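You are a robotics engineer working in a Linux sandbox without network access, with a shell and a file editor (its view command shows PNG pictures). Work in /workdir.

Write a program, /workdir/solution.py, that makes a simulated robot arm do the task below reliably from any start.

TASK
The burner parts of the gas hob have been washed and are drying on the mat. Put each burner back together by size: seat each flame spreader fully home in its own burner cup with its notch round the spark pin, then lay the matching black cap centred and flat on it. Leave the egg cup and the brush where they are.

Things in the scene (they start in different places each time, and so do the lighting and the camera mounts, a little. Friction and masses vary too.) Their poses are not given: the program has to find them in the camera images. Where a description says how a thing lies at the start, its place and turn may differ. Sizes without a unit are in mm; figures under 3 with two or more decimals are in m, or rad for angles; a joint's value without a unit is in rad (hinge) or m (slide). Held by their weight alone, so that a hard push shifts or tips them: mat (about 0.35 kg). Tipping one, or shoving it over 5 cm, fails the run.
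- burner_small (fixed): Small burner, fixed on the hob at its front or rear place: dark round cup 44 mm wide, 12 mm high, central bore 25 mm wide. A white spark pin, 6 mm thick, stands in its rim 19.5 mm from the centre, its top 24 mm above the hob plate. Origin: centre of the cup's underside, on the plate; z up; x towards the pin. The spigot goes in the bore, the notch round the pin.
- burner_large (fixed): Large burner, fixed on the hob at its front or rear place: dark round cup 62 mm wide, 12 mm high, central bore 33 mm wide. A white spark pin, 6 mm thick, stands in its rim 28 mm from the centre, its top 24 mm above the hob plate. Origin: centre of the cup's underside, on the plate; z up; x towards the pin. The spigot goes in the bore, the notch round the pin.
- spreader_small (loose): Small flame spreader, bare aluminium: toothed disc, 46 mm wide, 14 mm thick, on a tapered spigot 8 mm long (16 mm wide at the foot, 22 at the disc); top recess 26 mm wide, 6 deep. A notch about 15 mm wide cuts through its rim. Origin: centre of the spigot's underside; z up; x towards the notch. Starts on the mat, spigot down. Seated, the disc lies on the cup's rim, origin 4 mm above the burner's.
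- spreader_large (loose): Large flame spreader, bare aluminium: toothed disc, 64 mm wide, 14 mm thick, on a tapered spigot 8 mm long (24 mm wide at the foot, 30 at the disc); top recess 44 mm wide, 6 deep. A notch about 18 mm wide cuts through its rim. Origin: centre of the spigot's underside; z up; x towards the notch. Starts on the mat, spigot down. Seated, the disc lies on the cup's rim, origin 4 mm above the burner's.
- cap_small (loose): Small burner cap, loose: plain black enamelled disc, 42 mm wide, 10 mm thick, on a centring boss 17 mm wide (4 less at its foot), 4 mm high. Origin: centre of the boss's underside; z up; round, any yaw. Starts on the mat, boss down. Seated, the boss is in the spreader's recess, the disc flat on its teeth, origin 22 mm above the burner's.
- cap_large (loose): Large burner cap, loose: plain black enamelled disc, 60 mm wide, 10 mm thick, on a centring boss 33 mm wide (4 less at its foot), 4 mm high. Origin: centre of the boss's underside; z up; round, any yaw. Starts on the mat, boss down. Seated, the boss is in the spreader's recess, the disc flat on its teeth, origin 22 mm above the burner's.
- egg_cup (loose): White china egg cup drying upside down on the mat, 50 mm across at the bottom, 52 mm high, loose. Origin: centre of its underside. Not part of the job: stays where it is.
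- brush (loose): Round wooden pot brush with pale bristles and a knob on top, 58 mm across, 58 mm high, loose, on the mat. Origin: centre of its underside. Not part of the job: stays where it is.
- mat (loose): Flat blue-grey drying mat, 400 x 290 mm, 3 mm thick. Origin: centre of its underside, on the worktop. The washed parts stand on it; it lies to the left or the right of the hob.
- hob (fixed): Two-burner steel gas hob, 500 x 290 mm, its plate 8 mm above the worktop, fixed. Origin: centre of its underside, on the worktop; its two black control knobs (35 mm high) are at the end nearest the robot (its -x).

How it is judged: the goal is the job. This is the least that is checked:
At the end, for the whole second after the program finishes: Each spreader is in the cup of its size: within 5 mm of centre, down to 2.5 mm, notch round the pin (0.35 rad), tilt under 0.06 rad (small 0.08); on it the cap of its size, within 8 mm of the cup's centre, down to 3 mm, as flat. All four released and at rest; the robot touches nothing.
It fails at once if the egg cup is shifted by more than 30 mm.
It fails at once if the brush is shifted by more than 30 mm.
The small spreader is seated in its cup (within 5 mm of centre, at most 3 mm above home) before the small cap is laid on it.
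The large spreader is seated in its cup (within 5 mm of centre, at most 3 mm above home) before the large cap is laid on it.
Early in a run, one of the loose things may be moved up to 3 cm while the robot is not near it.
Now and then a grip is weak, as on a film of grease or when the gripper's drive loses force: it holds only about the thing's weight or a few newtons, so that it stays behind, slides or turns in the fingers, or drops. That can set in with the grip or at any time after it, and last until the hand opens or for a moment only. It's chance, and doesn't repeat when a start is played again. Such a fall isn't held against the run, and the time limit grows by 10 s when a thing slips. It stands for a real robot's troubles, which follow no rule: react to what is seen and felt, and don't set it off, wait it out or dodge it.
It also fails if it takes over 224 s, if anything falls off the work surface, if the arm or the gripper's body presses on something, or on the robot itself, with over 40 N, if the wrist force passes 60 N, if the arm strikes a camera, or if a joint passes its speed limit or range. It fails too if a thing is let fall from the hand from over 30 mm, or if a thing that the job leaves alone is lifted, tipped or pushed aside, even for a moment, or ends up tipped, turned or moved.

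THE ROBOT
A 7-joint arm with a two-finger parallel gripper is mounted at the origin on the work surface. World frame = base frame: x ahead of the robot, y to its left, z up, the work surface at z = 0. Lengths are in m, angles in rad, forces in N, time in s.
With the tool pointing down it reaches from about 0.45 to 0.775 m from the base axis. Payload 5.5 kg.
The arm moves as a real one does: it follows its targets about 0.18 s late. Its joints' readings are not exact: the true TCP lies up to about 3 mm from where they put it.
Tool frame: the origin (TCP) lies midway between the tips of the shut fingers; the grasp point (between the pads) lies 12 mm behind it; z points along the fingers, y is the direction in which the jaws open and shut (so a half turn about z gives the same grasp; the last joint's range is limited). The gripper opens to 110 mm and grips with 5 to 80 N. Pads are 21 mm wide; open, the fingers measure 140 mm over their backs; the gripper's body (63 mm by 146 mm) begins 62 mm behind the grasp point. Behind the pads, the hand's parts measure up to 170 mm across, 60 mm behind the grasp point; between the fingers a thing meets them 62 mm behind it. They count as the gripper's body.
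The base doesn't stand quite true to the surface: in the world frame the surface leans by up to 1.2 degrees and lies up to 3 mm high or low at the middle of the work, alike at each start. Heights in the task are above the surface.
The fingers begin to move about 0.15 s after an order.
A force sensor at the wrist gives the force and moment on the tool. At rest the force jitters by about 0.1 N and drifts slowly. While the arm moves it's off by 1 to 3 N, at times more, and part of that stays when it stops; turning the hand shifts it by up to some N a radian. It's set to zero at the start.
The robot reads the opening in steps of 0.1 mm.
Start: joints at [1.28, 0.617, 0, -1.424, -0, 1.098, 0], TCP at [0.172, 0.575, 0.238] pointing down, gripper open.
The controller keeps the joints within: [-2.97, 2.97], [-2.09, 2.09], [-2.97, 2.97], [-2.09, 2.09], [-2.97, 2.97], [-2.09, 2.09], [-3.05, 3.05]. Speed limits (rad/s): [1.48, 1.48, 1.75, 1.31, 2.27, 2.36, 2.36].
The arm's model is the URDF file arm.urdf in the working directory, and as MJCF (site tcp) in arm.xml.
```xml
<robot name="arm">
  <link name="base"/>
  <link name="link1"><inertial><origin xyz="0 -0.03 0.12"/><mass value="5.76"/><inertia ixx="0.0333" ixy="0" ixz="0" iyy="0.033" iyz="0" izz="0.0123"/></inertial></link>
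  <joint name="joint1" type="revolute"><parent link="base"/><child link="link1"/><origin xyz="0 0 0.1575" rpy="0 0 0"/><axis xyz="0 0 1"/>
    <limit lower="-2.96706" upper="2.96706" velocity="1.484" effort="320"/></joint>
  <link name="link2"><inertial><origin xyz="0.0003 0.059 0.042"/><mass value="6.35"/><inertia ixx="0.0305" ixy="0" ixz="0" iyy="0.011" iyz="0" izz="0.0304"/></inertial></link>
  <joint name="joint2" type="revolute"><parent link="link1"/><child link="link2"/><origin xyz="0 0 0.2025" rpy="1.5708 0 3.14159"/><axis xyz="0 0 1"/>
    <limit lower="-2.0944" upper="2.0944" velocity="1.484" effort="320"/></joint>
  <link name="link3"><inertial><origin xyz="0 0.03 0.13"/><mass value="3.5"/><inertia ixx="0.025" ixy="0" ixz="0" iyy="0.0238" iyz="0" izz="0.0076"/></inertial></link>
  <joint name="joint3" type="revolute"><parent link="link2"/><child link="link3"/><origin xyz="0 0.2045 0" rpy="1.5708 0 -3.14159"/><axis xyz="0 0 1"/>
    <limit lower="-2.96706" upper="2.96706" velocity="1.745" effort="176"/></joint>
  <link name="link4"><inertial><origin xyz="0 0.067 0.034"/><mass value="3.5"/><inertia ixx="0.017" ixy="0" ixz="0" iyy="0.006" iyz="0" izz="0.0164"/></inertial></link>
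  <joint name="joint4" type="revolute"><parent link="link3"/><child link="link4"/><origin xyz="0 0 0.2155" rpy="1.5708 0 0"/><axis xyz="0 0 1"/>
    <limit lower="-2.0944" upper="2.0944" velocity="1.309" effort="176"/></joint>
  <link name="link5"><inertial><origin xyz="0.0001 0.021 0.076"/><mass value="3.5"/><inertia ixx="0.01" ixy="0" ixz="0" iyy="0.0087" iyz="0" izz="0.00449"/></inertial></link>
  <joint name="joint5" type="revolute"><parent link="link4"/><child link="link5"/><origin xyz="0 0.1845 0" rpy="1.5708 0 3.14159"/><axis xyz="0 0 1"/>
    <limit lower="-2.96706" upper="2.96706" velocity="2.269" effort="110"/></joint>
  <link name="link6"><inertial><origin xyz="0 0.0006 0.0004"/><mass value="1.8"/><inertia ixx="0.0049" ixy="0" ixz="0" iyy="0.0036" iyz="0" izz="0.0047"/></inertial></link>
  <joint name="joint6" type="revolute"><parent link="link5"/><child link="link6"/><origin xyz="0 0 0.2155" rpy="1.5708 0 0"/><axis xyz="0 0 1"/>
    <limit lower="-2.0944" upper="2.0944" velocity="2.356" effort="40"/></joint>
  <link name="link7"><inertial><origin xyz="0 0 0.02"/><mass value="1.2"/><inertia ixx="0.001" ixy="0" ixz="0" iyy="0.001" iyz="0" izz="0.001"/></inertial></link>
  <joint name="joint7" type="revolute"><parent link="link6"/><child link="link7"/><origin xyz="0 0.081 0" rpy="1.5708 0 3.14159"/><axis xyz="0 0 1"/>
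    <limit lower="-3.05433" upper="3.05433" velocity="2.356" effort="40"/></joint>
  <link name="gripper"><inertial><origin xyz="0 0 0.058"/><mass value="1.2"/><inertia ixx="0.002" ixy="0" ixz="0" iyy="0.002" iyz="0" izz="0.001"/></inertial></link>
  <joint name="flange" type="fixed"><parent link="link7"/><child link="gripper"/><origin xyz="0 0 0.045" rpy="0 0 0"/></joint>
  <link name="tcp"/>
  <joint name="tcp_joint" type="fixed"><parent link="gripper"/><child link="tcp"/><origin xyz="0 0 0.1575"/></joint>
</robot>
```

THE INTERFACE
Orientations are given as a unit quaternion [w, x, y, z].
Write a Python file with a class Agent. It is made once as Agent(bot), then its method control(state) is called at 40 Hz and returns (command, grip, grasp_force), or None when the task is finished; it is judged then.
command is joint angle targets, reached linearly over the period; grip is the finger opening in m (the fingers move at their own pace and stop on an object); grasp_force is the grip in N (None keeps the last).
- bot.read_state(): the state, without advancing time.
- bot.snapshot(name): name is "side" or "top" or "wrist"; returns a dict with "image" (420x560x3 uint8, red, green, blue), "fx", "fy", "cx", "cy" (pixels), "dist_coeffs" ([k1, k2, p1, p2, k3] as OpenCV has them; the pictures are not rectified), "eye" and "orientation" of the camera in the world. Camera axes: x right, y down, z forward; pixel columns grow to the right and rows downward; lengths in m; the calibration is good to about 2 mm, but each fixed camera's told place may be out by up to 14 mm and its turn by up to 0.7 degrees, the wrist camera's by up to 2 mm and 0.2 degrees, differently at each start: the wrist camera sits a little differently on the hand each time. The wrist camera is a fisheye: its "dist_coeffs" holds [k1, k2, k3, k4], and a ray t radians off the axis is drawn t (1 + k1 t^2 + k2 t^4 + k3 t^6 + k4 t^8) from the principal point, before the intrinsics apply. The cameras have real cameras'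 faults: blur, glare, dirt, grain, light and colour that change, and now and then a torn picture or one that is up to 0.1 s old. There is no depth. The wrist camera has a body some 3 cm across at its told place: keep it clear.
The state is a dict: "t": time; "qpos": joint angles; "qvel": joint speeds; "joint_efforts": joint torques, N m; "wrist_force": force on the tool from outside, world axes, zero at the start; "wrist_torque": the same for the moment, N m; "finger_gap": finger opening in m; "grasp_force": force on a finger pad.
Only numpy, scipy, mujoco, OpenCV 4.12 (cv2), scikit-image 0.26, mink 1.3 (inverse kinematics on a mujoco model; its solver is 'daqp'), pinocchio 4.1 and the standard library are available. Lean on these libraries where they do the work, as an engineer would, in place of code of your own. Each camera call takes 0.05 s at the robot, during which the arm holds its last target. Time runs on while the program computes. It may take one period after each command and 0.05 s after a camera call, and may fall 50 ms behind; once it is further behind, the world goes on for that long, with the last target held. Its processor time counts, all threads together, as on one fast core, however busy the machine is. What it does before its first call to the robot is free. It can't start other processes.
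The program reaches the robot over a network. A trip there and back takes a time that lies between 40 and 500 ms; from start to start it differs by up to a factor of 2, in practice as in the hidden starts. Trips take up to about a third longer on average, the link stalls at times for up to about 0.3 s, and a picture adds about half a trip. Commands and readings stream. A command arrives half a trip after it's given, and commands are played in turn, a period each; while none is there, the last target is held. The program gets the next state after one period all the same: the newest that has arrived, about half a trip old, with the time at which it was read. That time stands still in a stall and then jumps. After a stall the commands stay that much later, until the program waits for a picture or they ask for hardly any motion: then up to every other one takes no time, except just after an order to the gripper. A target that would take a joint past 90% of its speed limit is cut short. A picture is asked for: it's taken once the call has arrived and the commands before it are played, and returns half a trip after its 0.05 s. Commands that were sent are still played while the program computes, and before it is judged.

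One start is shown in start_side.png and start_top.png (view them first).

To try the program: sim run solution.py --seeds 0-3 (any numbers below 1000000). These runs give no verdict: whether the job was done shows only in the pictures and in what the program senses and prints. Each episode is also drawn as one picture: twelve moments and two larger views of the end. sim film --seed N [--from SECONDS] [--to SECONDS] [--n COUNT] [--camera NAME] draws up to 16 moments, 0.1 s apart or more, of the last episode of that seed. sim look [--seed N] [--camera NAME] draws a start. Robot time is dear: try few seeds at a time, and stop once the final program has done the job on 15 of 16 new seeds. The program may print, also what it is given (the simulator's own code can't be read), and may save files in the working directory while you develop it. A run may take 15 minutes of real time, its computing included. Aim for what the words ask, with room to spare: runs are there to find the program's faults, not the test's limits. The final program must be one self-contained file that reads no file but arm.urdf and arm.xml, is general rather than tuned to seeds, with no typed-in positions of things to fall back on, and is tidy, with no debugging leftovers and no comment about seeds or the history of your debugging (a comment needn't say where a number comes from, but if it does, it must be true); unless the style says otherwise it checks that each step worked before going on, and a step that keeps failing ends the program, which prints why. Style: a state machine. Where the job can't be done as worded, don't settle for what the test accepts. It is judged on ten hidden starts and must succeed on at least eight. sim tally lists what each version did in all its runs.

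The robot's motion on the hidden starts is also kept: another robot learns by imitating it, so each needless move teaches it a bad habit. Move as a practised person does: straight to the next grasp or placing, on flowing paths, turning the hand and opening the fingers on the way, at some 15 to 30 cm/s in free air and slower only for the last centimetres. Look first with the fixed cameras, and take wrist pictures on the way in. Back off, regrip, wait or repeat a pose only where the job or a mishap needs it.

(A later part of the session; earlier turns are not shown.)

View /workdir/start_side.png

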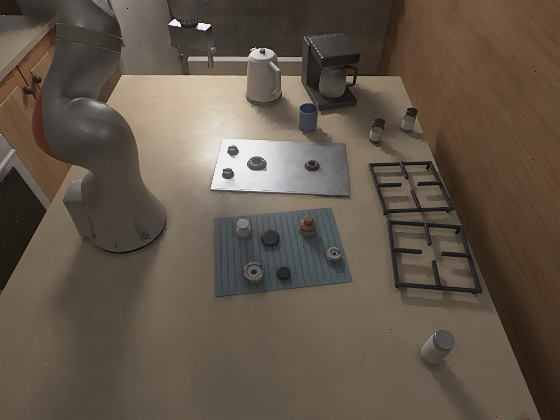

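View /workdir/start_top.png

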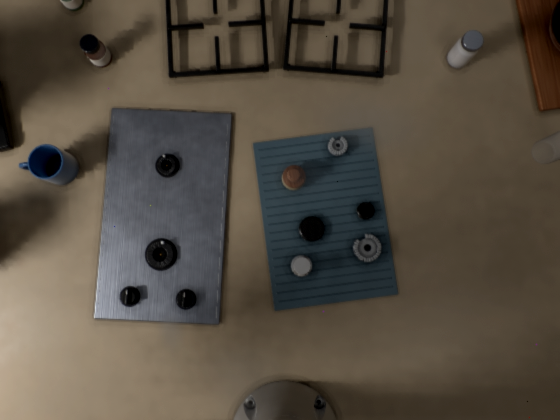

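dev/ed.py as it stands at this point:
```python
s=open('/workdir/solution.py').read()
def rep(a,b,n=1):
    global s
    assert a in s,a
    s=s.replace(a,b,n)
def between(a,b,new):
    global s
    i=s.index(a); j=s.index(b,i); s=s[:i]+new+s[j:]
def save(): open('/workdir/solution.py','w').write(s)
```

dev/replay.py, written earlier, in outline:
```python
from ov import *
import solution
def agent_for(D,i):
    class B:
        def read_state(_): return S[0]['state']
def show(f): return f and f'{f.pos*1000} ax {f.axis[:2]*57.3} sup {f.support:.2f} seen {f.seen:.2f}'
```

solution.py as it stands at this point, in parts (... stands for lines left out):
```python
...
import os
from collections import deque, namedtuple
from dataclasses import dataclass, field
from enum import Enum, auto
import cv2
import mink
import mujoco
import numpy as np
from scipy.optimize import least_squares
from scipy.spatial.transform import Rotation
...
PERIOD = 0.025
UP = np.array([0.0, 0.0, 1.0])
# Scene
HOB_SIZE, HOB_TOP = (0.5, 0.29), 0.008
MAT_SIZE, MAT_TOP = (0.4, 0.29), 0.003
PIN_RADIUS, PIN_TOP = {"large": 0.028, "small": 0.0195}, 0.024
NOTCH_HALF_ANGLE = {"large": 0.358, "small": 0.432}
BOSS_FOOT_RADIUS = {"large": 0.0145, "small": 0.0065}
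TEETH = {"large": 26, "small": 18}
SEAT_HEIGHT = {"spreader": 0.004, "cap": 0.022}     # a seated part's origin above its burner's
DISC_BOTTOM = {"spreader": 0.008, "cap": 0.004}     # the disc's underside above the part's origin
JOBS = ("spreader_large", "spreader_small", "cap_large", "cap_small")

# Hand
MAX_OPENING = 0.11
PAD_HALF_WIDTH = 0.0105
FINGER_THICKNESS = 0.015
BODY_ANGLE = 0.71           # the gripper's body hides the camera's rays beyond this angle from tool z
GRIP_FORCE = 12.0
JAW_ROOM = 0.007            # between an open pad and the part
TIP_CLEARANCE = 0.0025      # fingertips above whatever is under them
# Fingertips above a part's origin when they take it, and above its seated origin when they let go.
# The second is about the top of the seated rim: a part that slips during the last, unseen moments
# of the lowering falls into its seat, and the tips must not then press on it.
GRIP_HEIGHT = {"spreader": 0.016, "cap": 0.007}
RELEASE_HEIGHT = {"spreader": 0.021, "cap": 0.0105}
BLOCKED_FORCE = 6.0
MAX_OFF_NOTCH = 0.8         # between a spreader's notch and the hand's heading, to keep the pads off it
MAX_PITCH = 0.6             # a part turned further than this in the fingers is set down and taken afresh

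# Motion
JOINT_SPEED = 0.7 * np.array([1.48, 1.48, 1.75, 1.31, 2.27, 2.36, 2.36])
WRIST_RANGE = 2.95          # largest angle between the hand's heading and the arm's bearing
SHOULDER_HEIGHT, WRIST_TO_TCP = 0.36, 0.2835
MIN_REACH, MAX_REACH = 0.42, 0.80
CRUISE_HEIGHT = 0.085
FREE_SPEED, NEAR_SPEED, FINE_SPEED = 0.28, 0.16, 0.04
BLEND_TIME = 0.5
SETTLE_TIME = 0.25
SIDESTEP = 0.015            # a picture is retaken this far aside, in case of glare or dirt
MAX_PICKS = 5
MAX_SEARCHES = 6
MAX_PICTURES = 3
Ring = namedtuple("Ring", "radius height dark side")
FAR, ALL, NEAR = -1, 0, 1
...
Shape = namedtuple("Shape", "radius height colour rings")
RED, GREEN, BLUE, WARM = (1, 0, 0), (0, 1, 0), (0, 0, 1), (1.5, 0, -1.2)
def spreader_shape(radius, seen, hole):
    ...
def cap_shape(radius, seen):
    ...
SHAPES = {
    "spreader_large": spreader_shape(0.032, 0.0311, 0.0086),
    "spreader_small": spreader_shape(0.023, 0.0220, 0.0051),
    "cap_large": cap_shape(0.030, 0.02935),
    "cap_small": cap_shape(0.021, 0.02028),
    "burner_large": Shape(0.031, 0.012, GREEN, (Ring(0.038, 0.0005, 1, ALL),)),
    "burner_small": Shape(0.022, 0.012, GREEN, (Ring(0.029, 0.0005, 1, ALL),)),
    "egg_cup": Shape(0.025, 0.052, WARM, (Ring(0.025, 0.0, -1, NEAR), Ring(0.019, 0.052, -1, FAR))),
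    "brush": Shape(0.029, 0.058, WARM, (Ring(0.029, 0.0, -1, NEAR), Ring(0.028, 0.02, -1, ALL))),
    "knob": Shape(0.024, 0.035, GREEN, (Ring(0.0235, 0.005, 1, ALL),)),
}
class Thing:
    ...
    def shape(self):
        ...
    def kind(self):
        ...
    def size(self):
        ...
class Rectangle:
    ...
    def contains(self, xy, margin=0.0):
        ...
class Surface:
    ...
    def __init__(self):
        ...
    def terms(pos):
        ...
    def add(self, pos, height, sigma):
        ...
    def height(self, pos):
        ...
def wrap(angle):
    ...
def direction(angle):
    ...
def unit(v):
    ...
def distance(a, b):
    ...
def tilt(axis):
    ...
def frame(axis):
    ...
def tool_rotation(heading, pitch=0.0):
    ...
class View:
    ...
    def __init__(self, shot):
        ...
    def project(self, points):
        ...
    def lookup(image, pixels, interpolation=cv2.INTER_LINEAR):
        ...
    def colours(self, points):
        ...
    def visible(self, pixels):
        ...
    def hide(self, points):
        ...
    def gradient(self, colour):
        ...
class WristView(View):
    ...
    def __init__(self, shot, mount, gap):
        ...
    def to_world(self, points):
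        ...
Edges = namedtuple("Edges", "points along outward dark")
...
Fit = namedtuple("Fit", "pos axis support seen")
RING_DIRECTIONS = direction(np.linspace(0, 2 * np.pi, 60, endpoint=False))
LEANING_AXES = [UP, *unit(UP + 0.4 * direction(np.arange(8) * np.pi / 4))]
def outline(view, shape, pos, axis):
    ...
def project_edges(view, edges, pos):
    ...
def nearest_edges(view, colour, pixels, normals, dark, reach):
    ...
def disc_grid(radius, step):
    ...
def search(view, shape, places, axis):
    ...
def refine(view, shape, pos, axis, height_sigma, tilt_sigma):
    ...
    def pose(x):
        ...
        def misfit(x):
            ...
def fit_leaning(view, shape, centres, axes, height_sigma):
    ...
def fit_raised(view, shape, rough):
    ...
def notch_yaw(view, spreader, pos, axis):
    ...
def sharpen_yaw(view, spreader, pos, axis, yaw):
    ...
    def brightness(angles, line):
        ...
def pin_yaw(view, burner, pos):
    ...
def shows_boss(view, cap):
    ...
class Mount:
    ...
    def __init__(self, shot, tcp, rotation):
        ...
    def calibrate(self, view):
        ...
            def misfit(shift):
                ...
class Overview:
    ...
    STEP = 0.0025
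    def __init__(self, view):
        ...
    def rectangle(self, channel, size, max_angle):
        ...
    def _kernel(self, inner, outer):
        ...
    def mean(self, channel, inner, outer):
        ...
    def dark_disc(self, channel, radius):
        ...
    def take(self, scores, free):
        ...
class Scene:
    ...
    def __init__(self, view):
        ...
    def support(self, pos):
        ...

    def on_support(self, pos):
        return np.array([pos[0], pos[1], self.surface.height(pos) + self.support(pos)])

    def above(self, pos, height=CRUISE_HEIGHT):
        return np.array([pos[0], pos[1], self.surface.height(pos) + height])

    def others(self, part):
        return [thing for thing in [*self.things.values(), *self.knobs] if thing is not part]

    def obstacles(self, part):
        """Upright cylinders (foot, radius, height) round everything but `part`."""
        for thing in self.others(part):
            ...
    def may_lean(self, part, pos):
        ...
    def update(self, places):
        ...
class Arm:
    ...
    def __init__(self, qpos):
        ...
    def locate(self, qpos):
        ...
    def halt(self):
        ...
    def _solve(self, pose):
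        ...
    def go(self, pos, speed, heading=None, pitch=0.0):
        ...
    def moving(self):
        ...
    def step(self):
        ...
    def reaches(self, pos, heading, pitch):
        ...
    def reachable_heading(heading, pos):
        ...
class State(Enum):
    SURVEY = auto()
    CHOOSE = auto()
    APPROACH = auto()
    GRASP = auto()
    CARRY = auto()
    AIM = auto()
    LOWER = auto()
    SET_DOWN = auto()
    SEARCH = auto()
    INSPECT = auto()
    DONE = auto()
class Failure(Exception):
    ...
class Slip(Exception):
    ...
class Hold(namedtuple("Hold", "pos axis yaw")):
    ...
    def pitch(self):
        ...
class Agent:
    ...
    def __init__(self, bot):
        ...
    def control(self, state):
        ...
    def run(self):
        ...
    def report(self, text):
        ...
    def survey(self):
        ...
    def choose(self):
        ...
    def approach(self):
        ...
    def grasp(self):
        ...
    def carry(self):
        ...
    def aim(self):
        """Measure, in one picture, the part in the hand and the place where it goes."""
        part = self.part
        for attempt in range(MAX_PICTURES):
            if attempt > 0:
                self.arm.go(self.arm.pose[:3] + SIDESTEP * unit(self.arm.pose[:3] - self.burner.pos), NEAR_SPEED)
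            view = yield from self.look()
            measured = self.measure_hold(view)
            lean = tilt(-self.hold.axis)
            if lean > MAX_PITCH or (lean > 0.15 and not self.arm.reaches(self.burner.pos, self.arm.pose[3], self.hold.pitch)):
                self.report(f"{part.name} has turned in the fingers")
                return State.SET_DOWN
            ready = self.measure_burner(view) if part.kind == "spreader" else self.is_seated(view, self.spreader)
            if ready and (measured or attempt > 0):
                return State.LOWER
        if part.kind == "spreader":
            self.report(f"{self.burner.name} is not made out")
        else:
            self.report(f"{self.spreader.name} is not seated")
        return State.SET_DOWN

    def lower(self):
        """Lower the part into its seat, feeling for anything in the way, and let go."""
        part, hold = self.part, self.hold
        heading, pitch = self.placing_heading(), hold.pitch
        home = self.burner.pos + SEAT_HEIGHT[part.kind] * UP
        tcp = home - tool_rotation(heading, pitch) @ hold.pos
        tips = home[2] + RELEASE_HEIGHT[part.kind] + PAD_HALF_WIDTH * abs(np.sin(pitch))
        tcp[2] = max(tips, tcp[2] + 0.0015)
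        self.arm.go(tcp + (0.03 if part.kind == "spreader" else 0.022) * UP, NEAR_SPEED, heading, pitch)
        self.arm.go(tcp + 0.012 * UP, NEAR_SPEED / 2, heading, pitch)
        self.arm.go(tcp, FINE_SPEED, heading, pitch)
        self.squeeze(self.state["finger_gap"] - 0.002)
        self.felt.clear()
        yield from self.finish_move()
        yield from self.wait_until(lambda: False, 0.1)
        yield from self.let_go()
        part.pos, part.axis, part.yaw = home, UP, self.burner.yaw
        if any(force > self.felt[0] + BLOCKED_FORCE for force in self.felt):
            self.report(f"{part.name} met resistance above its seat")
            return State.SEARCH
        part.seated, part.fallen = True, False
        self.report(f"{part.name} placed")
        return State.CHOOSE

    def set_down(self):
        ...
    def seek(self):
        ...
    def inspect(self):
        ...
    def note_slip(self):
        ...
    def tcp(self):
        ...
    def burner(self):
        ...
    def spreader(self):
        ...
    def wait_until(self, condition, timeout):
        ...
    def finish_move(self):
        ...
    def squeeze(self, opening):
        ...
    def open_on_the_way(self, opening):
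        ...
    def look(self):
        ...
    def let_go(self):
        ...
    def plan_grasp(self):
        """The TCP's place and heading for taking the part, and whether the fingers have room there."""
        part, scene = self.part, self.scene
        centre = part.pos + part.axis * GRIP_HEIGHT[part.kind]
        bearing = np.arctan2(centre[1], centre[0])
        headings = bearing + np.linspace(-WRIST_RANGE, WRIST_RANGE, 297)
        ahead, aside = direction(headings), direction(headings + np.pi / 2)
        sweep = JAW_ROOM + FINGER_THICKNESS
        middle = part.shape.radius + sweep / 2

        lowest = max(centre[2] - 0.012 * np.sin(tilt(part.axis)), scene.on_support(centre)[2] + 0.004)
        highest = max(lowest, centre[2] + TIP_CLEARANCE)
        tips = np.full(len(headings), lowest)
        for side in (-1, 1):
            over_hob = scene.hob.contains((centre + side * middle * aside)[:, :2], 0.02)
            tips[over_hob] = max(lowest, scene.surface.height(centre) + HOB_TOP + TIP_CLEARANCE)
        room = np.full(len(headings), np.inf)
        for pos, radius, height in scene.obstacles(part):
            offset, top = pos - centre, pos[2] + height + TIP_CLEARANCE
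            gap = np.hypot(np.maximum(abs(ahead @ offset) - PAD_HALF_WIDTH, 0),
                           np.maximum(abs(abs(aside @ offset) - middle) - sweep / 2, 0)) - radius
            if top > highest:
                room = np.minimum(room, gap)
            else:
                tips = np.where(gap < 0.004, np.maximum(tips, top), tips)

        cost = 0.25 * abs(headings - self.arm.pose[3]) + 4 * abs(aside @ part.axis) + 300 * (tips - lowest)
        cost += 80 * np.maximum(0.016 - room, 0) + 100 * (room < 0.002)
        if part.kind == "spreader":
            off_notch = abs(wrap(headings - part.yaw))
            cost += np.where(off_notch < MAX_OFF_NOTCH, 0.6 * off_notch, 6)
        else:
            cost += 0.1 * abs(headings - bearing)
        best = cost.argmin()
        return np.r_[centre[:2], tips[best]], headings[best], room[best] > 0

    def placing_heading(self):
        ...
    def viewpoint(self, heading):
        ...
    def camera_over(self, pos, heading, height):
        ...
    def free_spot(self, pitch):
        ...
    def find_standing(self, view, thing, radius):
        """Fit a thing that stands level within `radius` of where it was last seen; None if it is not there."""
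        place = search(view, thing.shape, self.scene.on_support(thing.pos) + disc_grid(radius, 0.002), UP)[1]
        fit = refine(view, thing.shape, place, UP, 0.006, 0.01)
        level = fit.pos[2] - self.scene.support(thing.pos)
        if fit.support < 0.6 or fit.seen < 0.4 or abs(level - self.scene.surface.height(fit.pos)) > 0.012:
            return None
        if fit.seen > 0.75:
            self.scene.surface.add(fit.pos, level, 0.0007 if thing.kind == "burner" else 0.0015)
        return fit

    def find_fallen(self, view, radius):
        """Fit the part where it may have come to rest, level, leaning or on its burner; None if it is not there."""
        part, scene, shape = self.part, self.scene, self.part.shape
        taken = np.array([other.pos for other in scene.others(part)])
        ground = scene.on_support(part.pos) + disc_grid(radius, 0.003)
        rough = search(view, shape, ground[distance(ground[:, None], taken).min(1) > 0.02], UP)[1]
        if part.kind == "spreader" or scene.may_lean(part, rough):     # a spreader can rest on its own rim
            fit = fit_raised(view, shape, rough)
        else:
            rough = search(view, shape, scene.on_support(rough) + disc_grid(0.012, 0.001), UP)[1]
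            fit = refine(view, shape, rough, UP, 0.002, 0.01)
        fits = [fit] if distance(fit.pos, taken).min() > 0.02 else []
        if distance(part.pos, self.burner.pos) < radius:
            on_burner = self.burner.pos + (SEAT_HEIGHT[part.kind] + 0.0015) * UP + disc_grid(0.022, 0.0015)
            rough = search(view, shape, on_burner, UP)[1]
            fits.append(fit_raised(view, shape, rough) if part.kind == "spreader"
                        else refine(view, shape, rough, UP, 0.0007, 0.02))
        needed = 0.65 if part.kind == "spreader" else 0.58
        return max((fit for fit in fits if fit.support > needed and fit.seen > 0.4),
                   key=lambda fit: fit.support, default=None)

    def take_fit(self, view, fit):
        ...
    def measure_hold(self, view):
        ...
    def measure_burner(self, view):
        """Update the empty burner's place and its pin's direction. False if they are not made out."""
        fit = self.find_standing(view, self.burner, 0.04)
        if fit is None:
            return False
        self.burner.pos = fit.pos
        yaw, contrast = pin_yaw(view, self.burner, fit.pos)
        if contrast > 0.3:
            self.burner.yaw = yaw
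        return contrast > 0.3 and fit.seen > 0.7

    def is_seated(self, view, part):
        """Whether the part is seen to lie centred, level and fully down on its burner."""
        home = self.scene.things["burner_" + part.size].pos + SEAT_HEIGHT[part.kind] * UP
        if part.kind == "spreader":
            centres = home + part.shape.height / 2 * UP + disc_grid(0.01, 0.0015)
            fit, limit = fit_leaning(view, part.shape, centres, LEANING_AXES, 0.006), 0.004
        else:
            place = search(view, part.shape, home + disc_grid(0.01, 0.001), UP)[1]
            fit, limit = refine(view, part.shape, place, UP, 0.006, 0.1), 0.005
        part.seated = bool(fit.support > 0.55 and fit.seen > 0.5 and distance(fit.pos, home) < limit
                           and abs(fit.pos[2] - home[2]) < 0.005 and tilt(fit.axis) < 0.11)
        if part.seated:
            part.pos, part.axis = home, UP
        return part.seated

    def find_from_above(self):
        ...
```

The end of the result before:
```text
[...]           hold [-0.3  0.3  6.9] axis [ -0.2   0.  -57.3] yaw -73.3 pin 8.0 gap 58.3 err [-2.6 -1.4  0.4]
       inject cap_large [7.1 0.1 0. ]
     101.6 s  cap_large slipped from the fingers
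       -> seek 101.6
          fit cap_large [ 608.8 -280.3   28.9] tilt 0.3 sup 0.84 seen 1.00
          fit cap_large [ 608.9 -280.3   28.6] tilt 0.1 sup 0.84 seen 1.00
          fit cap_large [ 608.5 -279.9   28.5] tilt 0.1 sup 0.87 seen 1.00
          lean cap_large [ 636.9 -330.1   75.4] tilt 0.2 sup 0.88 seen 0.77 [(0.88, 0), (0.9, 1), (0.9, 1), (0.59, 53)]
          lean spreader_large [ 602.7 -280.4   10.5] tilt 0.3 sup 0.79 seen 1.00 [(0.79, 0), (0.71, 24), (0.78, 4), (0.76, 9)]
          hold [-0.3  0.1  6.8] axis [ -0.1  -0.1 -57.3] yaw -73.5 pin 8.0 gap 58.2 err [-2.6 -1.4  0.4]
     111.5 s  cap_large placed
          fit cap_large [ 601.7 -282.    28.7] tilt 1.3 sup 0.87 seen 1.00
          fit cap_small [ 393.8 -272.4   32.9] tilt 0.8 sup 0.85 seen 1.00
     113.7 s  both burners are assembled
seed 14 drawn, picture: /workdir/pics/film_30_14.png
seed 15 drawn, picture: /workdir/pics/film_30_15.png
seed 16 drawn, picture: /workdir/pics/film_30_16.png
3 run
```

```bash
cd /workdir; cat > dev/e8.py <<'E'
from ed import *
rep('''            on_burner = self.burner.pos + (SEAT_HEIGHT[part.kind] + 0.0015) * UP + disc_grid(0.022, 0.0015)
            rough = search(view, shape, on_burner, UP)[1]
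            fits.append(fit_raised(view, shape, rough) if part.kind == "spreader"
                        else refine(view, shape, rough, UP, 0.0007, 0.02))
''','''            home = scene.seat(part)
            rough = search(view, shape, home + 0.0015 * UP + disc_grid(0.022, 0.0015), UP)[1]
            if part.kind == "spreader":
                fits.append(fit_raised(view, shape, rough))
            else:       # an off-centre cap rides up on its boss, on the side to which it is off
                fits.append(refine(view, shape, rough, unit(UP - 0.12 * unit((rough - home) * [1, 1, 0])), 0.0007, 0.02))
''')
rep('''    def others(self, part):''','''    def seat(self, part):
        """Where the part's origin belongs."""
        under = self.things[("burner_" if part.kind == "spreader" else "spreader_") + part.size]
        return under.pos + SEAT_HEIGHT[part.kind] * UP

    def others(self, part):''')
rep('''SEAT_HEIGHT = {"spreader": 0.004, "cap": 0.022}     # a seated part's origin above its burner's''','''SEAT_HEIGHT = {"spreader": 0.004, "cap": 0.018}     # a seated part's origin above that of the thing under it''')
rep("home = self.burner.pos + SEAT_HEIGHT[part.kind] * UP","home = self.scene.seat(part)")
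rep('''home = self.scene.things["burner_" + part.size].pos + SEAT_HEIGHT[part.kind] * UP''',"home = self.scene.seat(part)")
rep("UP, 0.006, 0.1), 0.005","UP, 0.006, 0.1), 0.0045")
rep('''            part.pos, part.axis = home, UP
        return''','''            part.pos, part.axis = home + (fit.pos - home) * [0.5, 0.5, 0], UP
        return''')
rep("4 * abs(aside @ part.axis)","8 * abs(aside @ part.axis)")
rep('''0.0007 if thing.kind == "burner" else 0.0015)
        return fit''','''0.0007 if thing.kind == "burner" else 0.0015)
        if thing.kind == "burner":
            return fit
        ray = view.eye - fit.pos
        return fit._replace(pos=fit.pos + ray * (self.scene.surface.height(fit.pos) - level) / ray[2])''')
rep("self.find_standing(view, self.burner, 0.04)","self.find_standing(view, self.burner, 0.055)")
rep('''                self.arm.go(self.arm.pose[:3] + SIDESTEP * unit(self.arm.pose[:3] - self.burner.pos), NEAR_SPEED)
''','''                place = self.viewpoint(self.arm.pose[3])
                self.arm.go(place + attempt * SIDESTEP * unit((place - self.burner.pos) * [1, 1, 0]), NEAR_SPEED)
''')
rep("BLOCKED_FORCE = 6.0","BLOCKED_FORCE = 8.0")
save()
E
python dev/e8.py; mv dev/data/r_* dev/b/
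cat > dev/tear.py <<'E'
from replay import *
R=[]
for f in sorted(glob.glob('dev/[abo]*/r_*')):
    D=load(f); S=D['shots']
    for i,s in enumerate(S):
        g=cv2.GaussianBlur(np.log(s['shot']['image'].astype(np.float32)+8).mean(2),(7,1),2); d=abs(np.diff(g,axis=0)); d=d.mean(1)
        r=d[3:-3]/np.maximum(d[:-6],d[6:]).clip(1e-4); R.append((r.max(),int(r.argmax())+3,f,i,s['cam']))
    A=[s for s in S[3:] if s['things']]
    for k in ['egg_cup','brush',*JOBS]:
        P=np.array([s['things'][k]['pos'] for s in A if s['things'][k]['picks']==0])
        if len(P)>1 and distance(P,P[0]).max()>.016: print(f[-12:],k,(distance(P,P[0])*1000).round().astype(int)[:14])
R.sort(reverse=True); print(len(R)); [print(r) for r in R[:12]]
sheet([load(f)['shots'][i]['shot']['image'].copy() for _,_,f,i,_ in R[:9]],3)
E
python dev/tear.py
```

View /workdir/dev/m.png

```text
62619606.pkl spreader_small [ 0  0  0  0  0  0 45 45 45]
402
(np.float32(7.140532), 108, 'dev/b/r_1799219929172203864.pkl', 12, 'top')
(np.float32(6.7305765), 286, 'dev/b/r_1799220113414274572.pkl', 18, 'wrist')
(np.float32(6.5562806), 108, 'dev/b/r_1799219929172203864.pkl', 10, 'top')
(np.float32(5.959542), 108, 'dev/b/r_1799219929172203864.pkl', 0, 'top')
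(np.float32(5.3067946), 88, 'dev/old/r_1799219091962619606.pkl', 6, 'wrist')
(np.float32(5.294959), 140, 'dev/b/r_1799220247943349974.pkl', 27, 'wrist')
(np.float32(5.06381), 88, 'dev/old/r_1799219091962619606.pkl', 5, 'wrist')
(np.float32(4.940257), 108, 'dev/a/r_1799219679417235720.pkl', 4, 'wrist')
(np.float32(4.862855), 87, 'dev/old/r_1799219091962619606.pkl', 4, 'wrist')
(np.float32(4.828838), 63, 'dev/b/r_1799219929172203864.pkl', 13, 'wrist')
(np.float32(4.807837), 248, 'dev/old/r_1799218894990161906.pkl', 1, 'wrist')
(np.float32(4.472894), 20, 'dev/a/r_1799219830232317201.pkl', 0, 'top')
```

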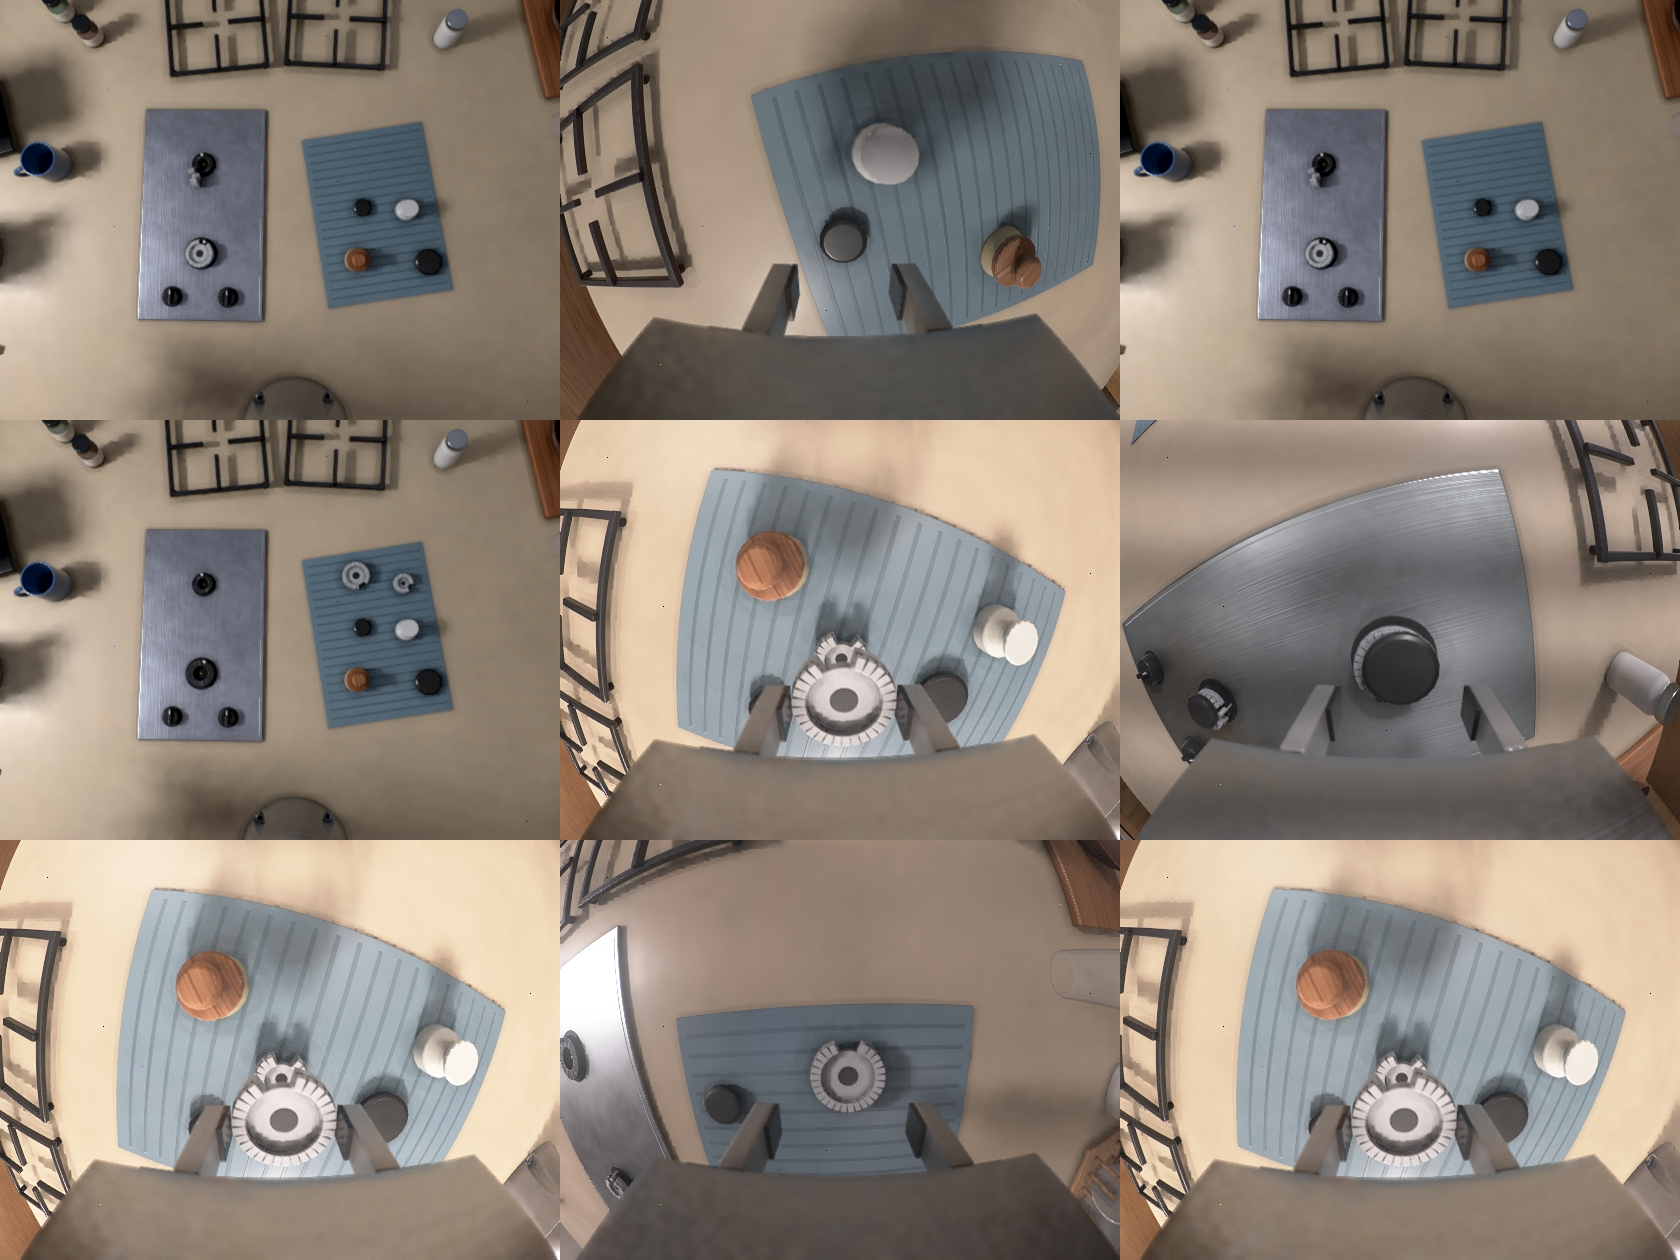

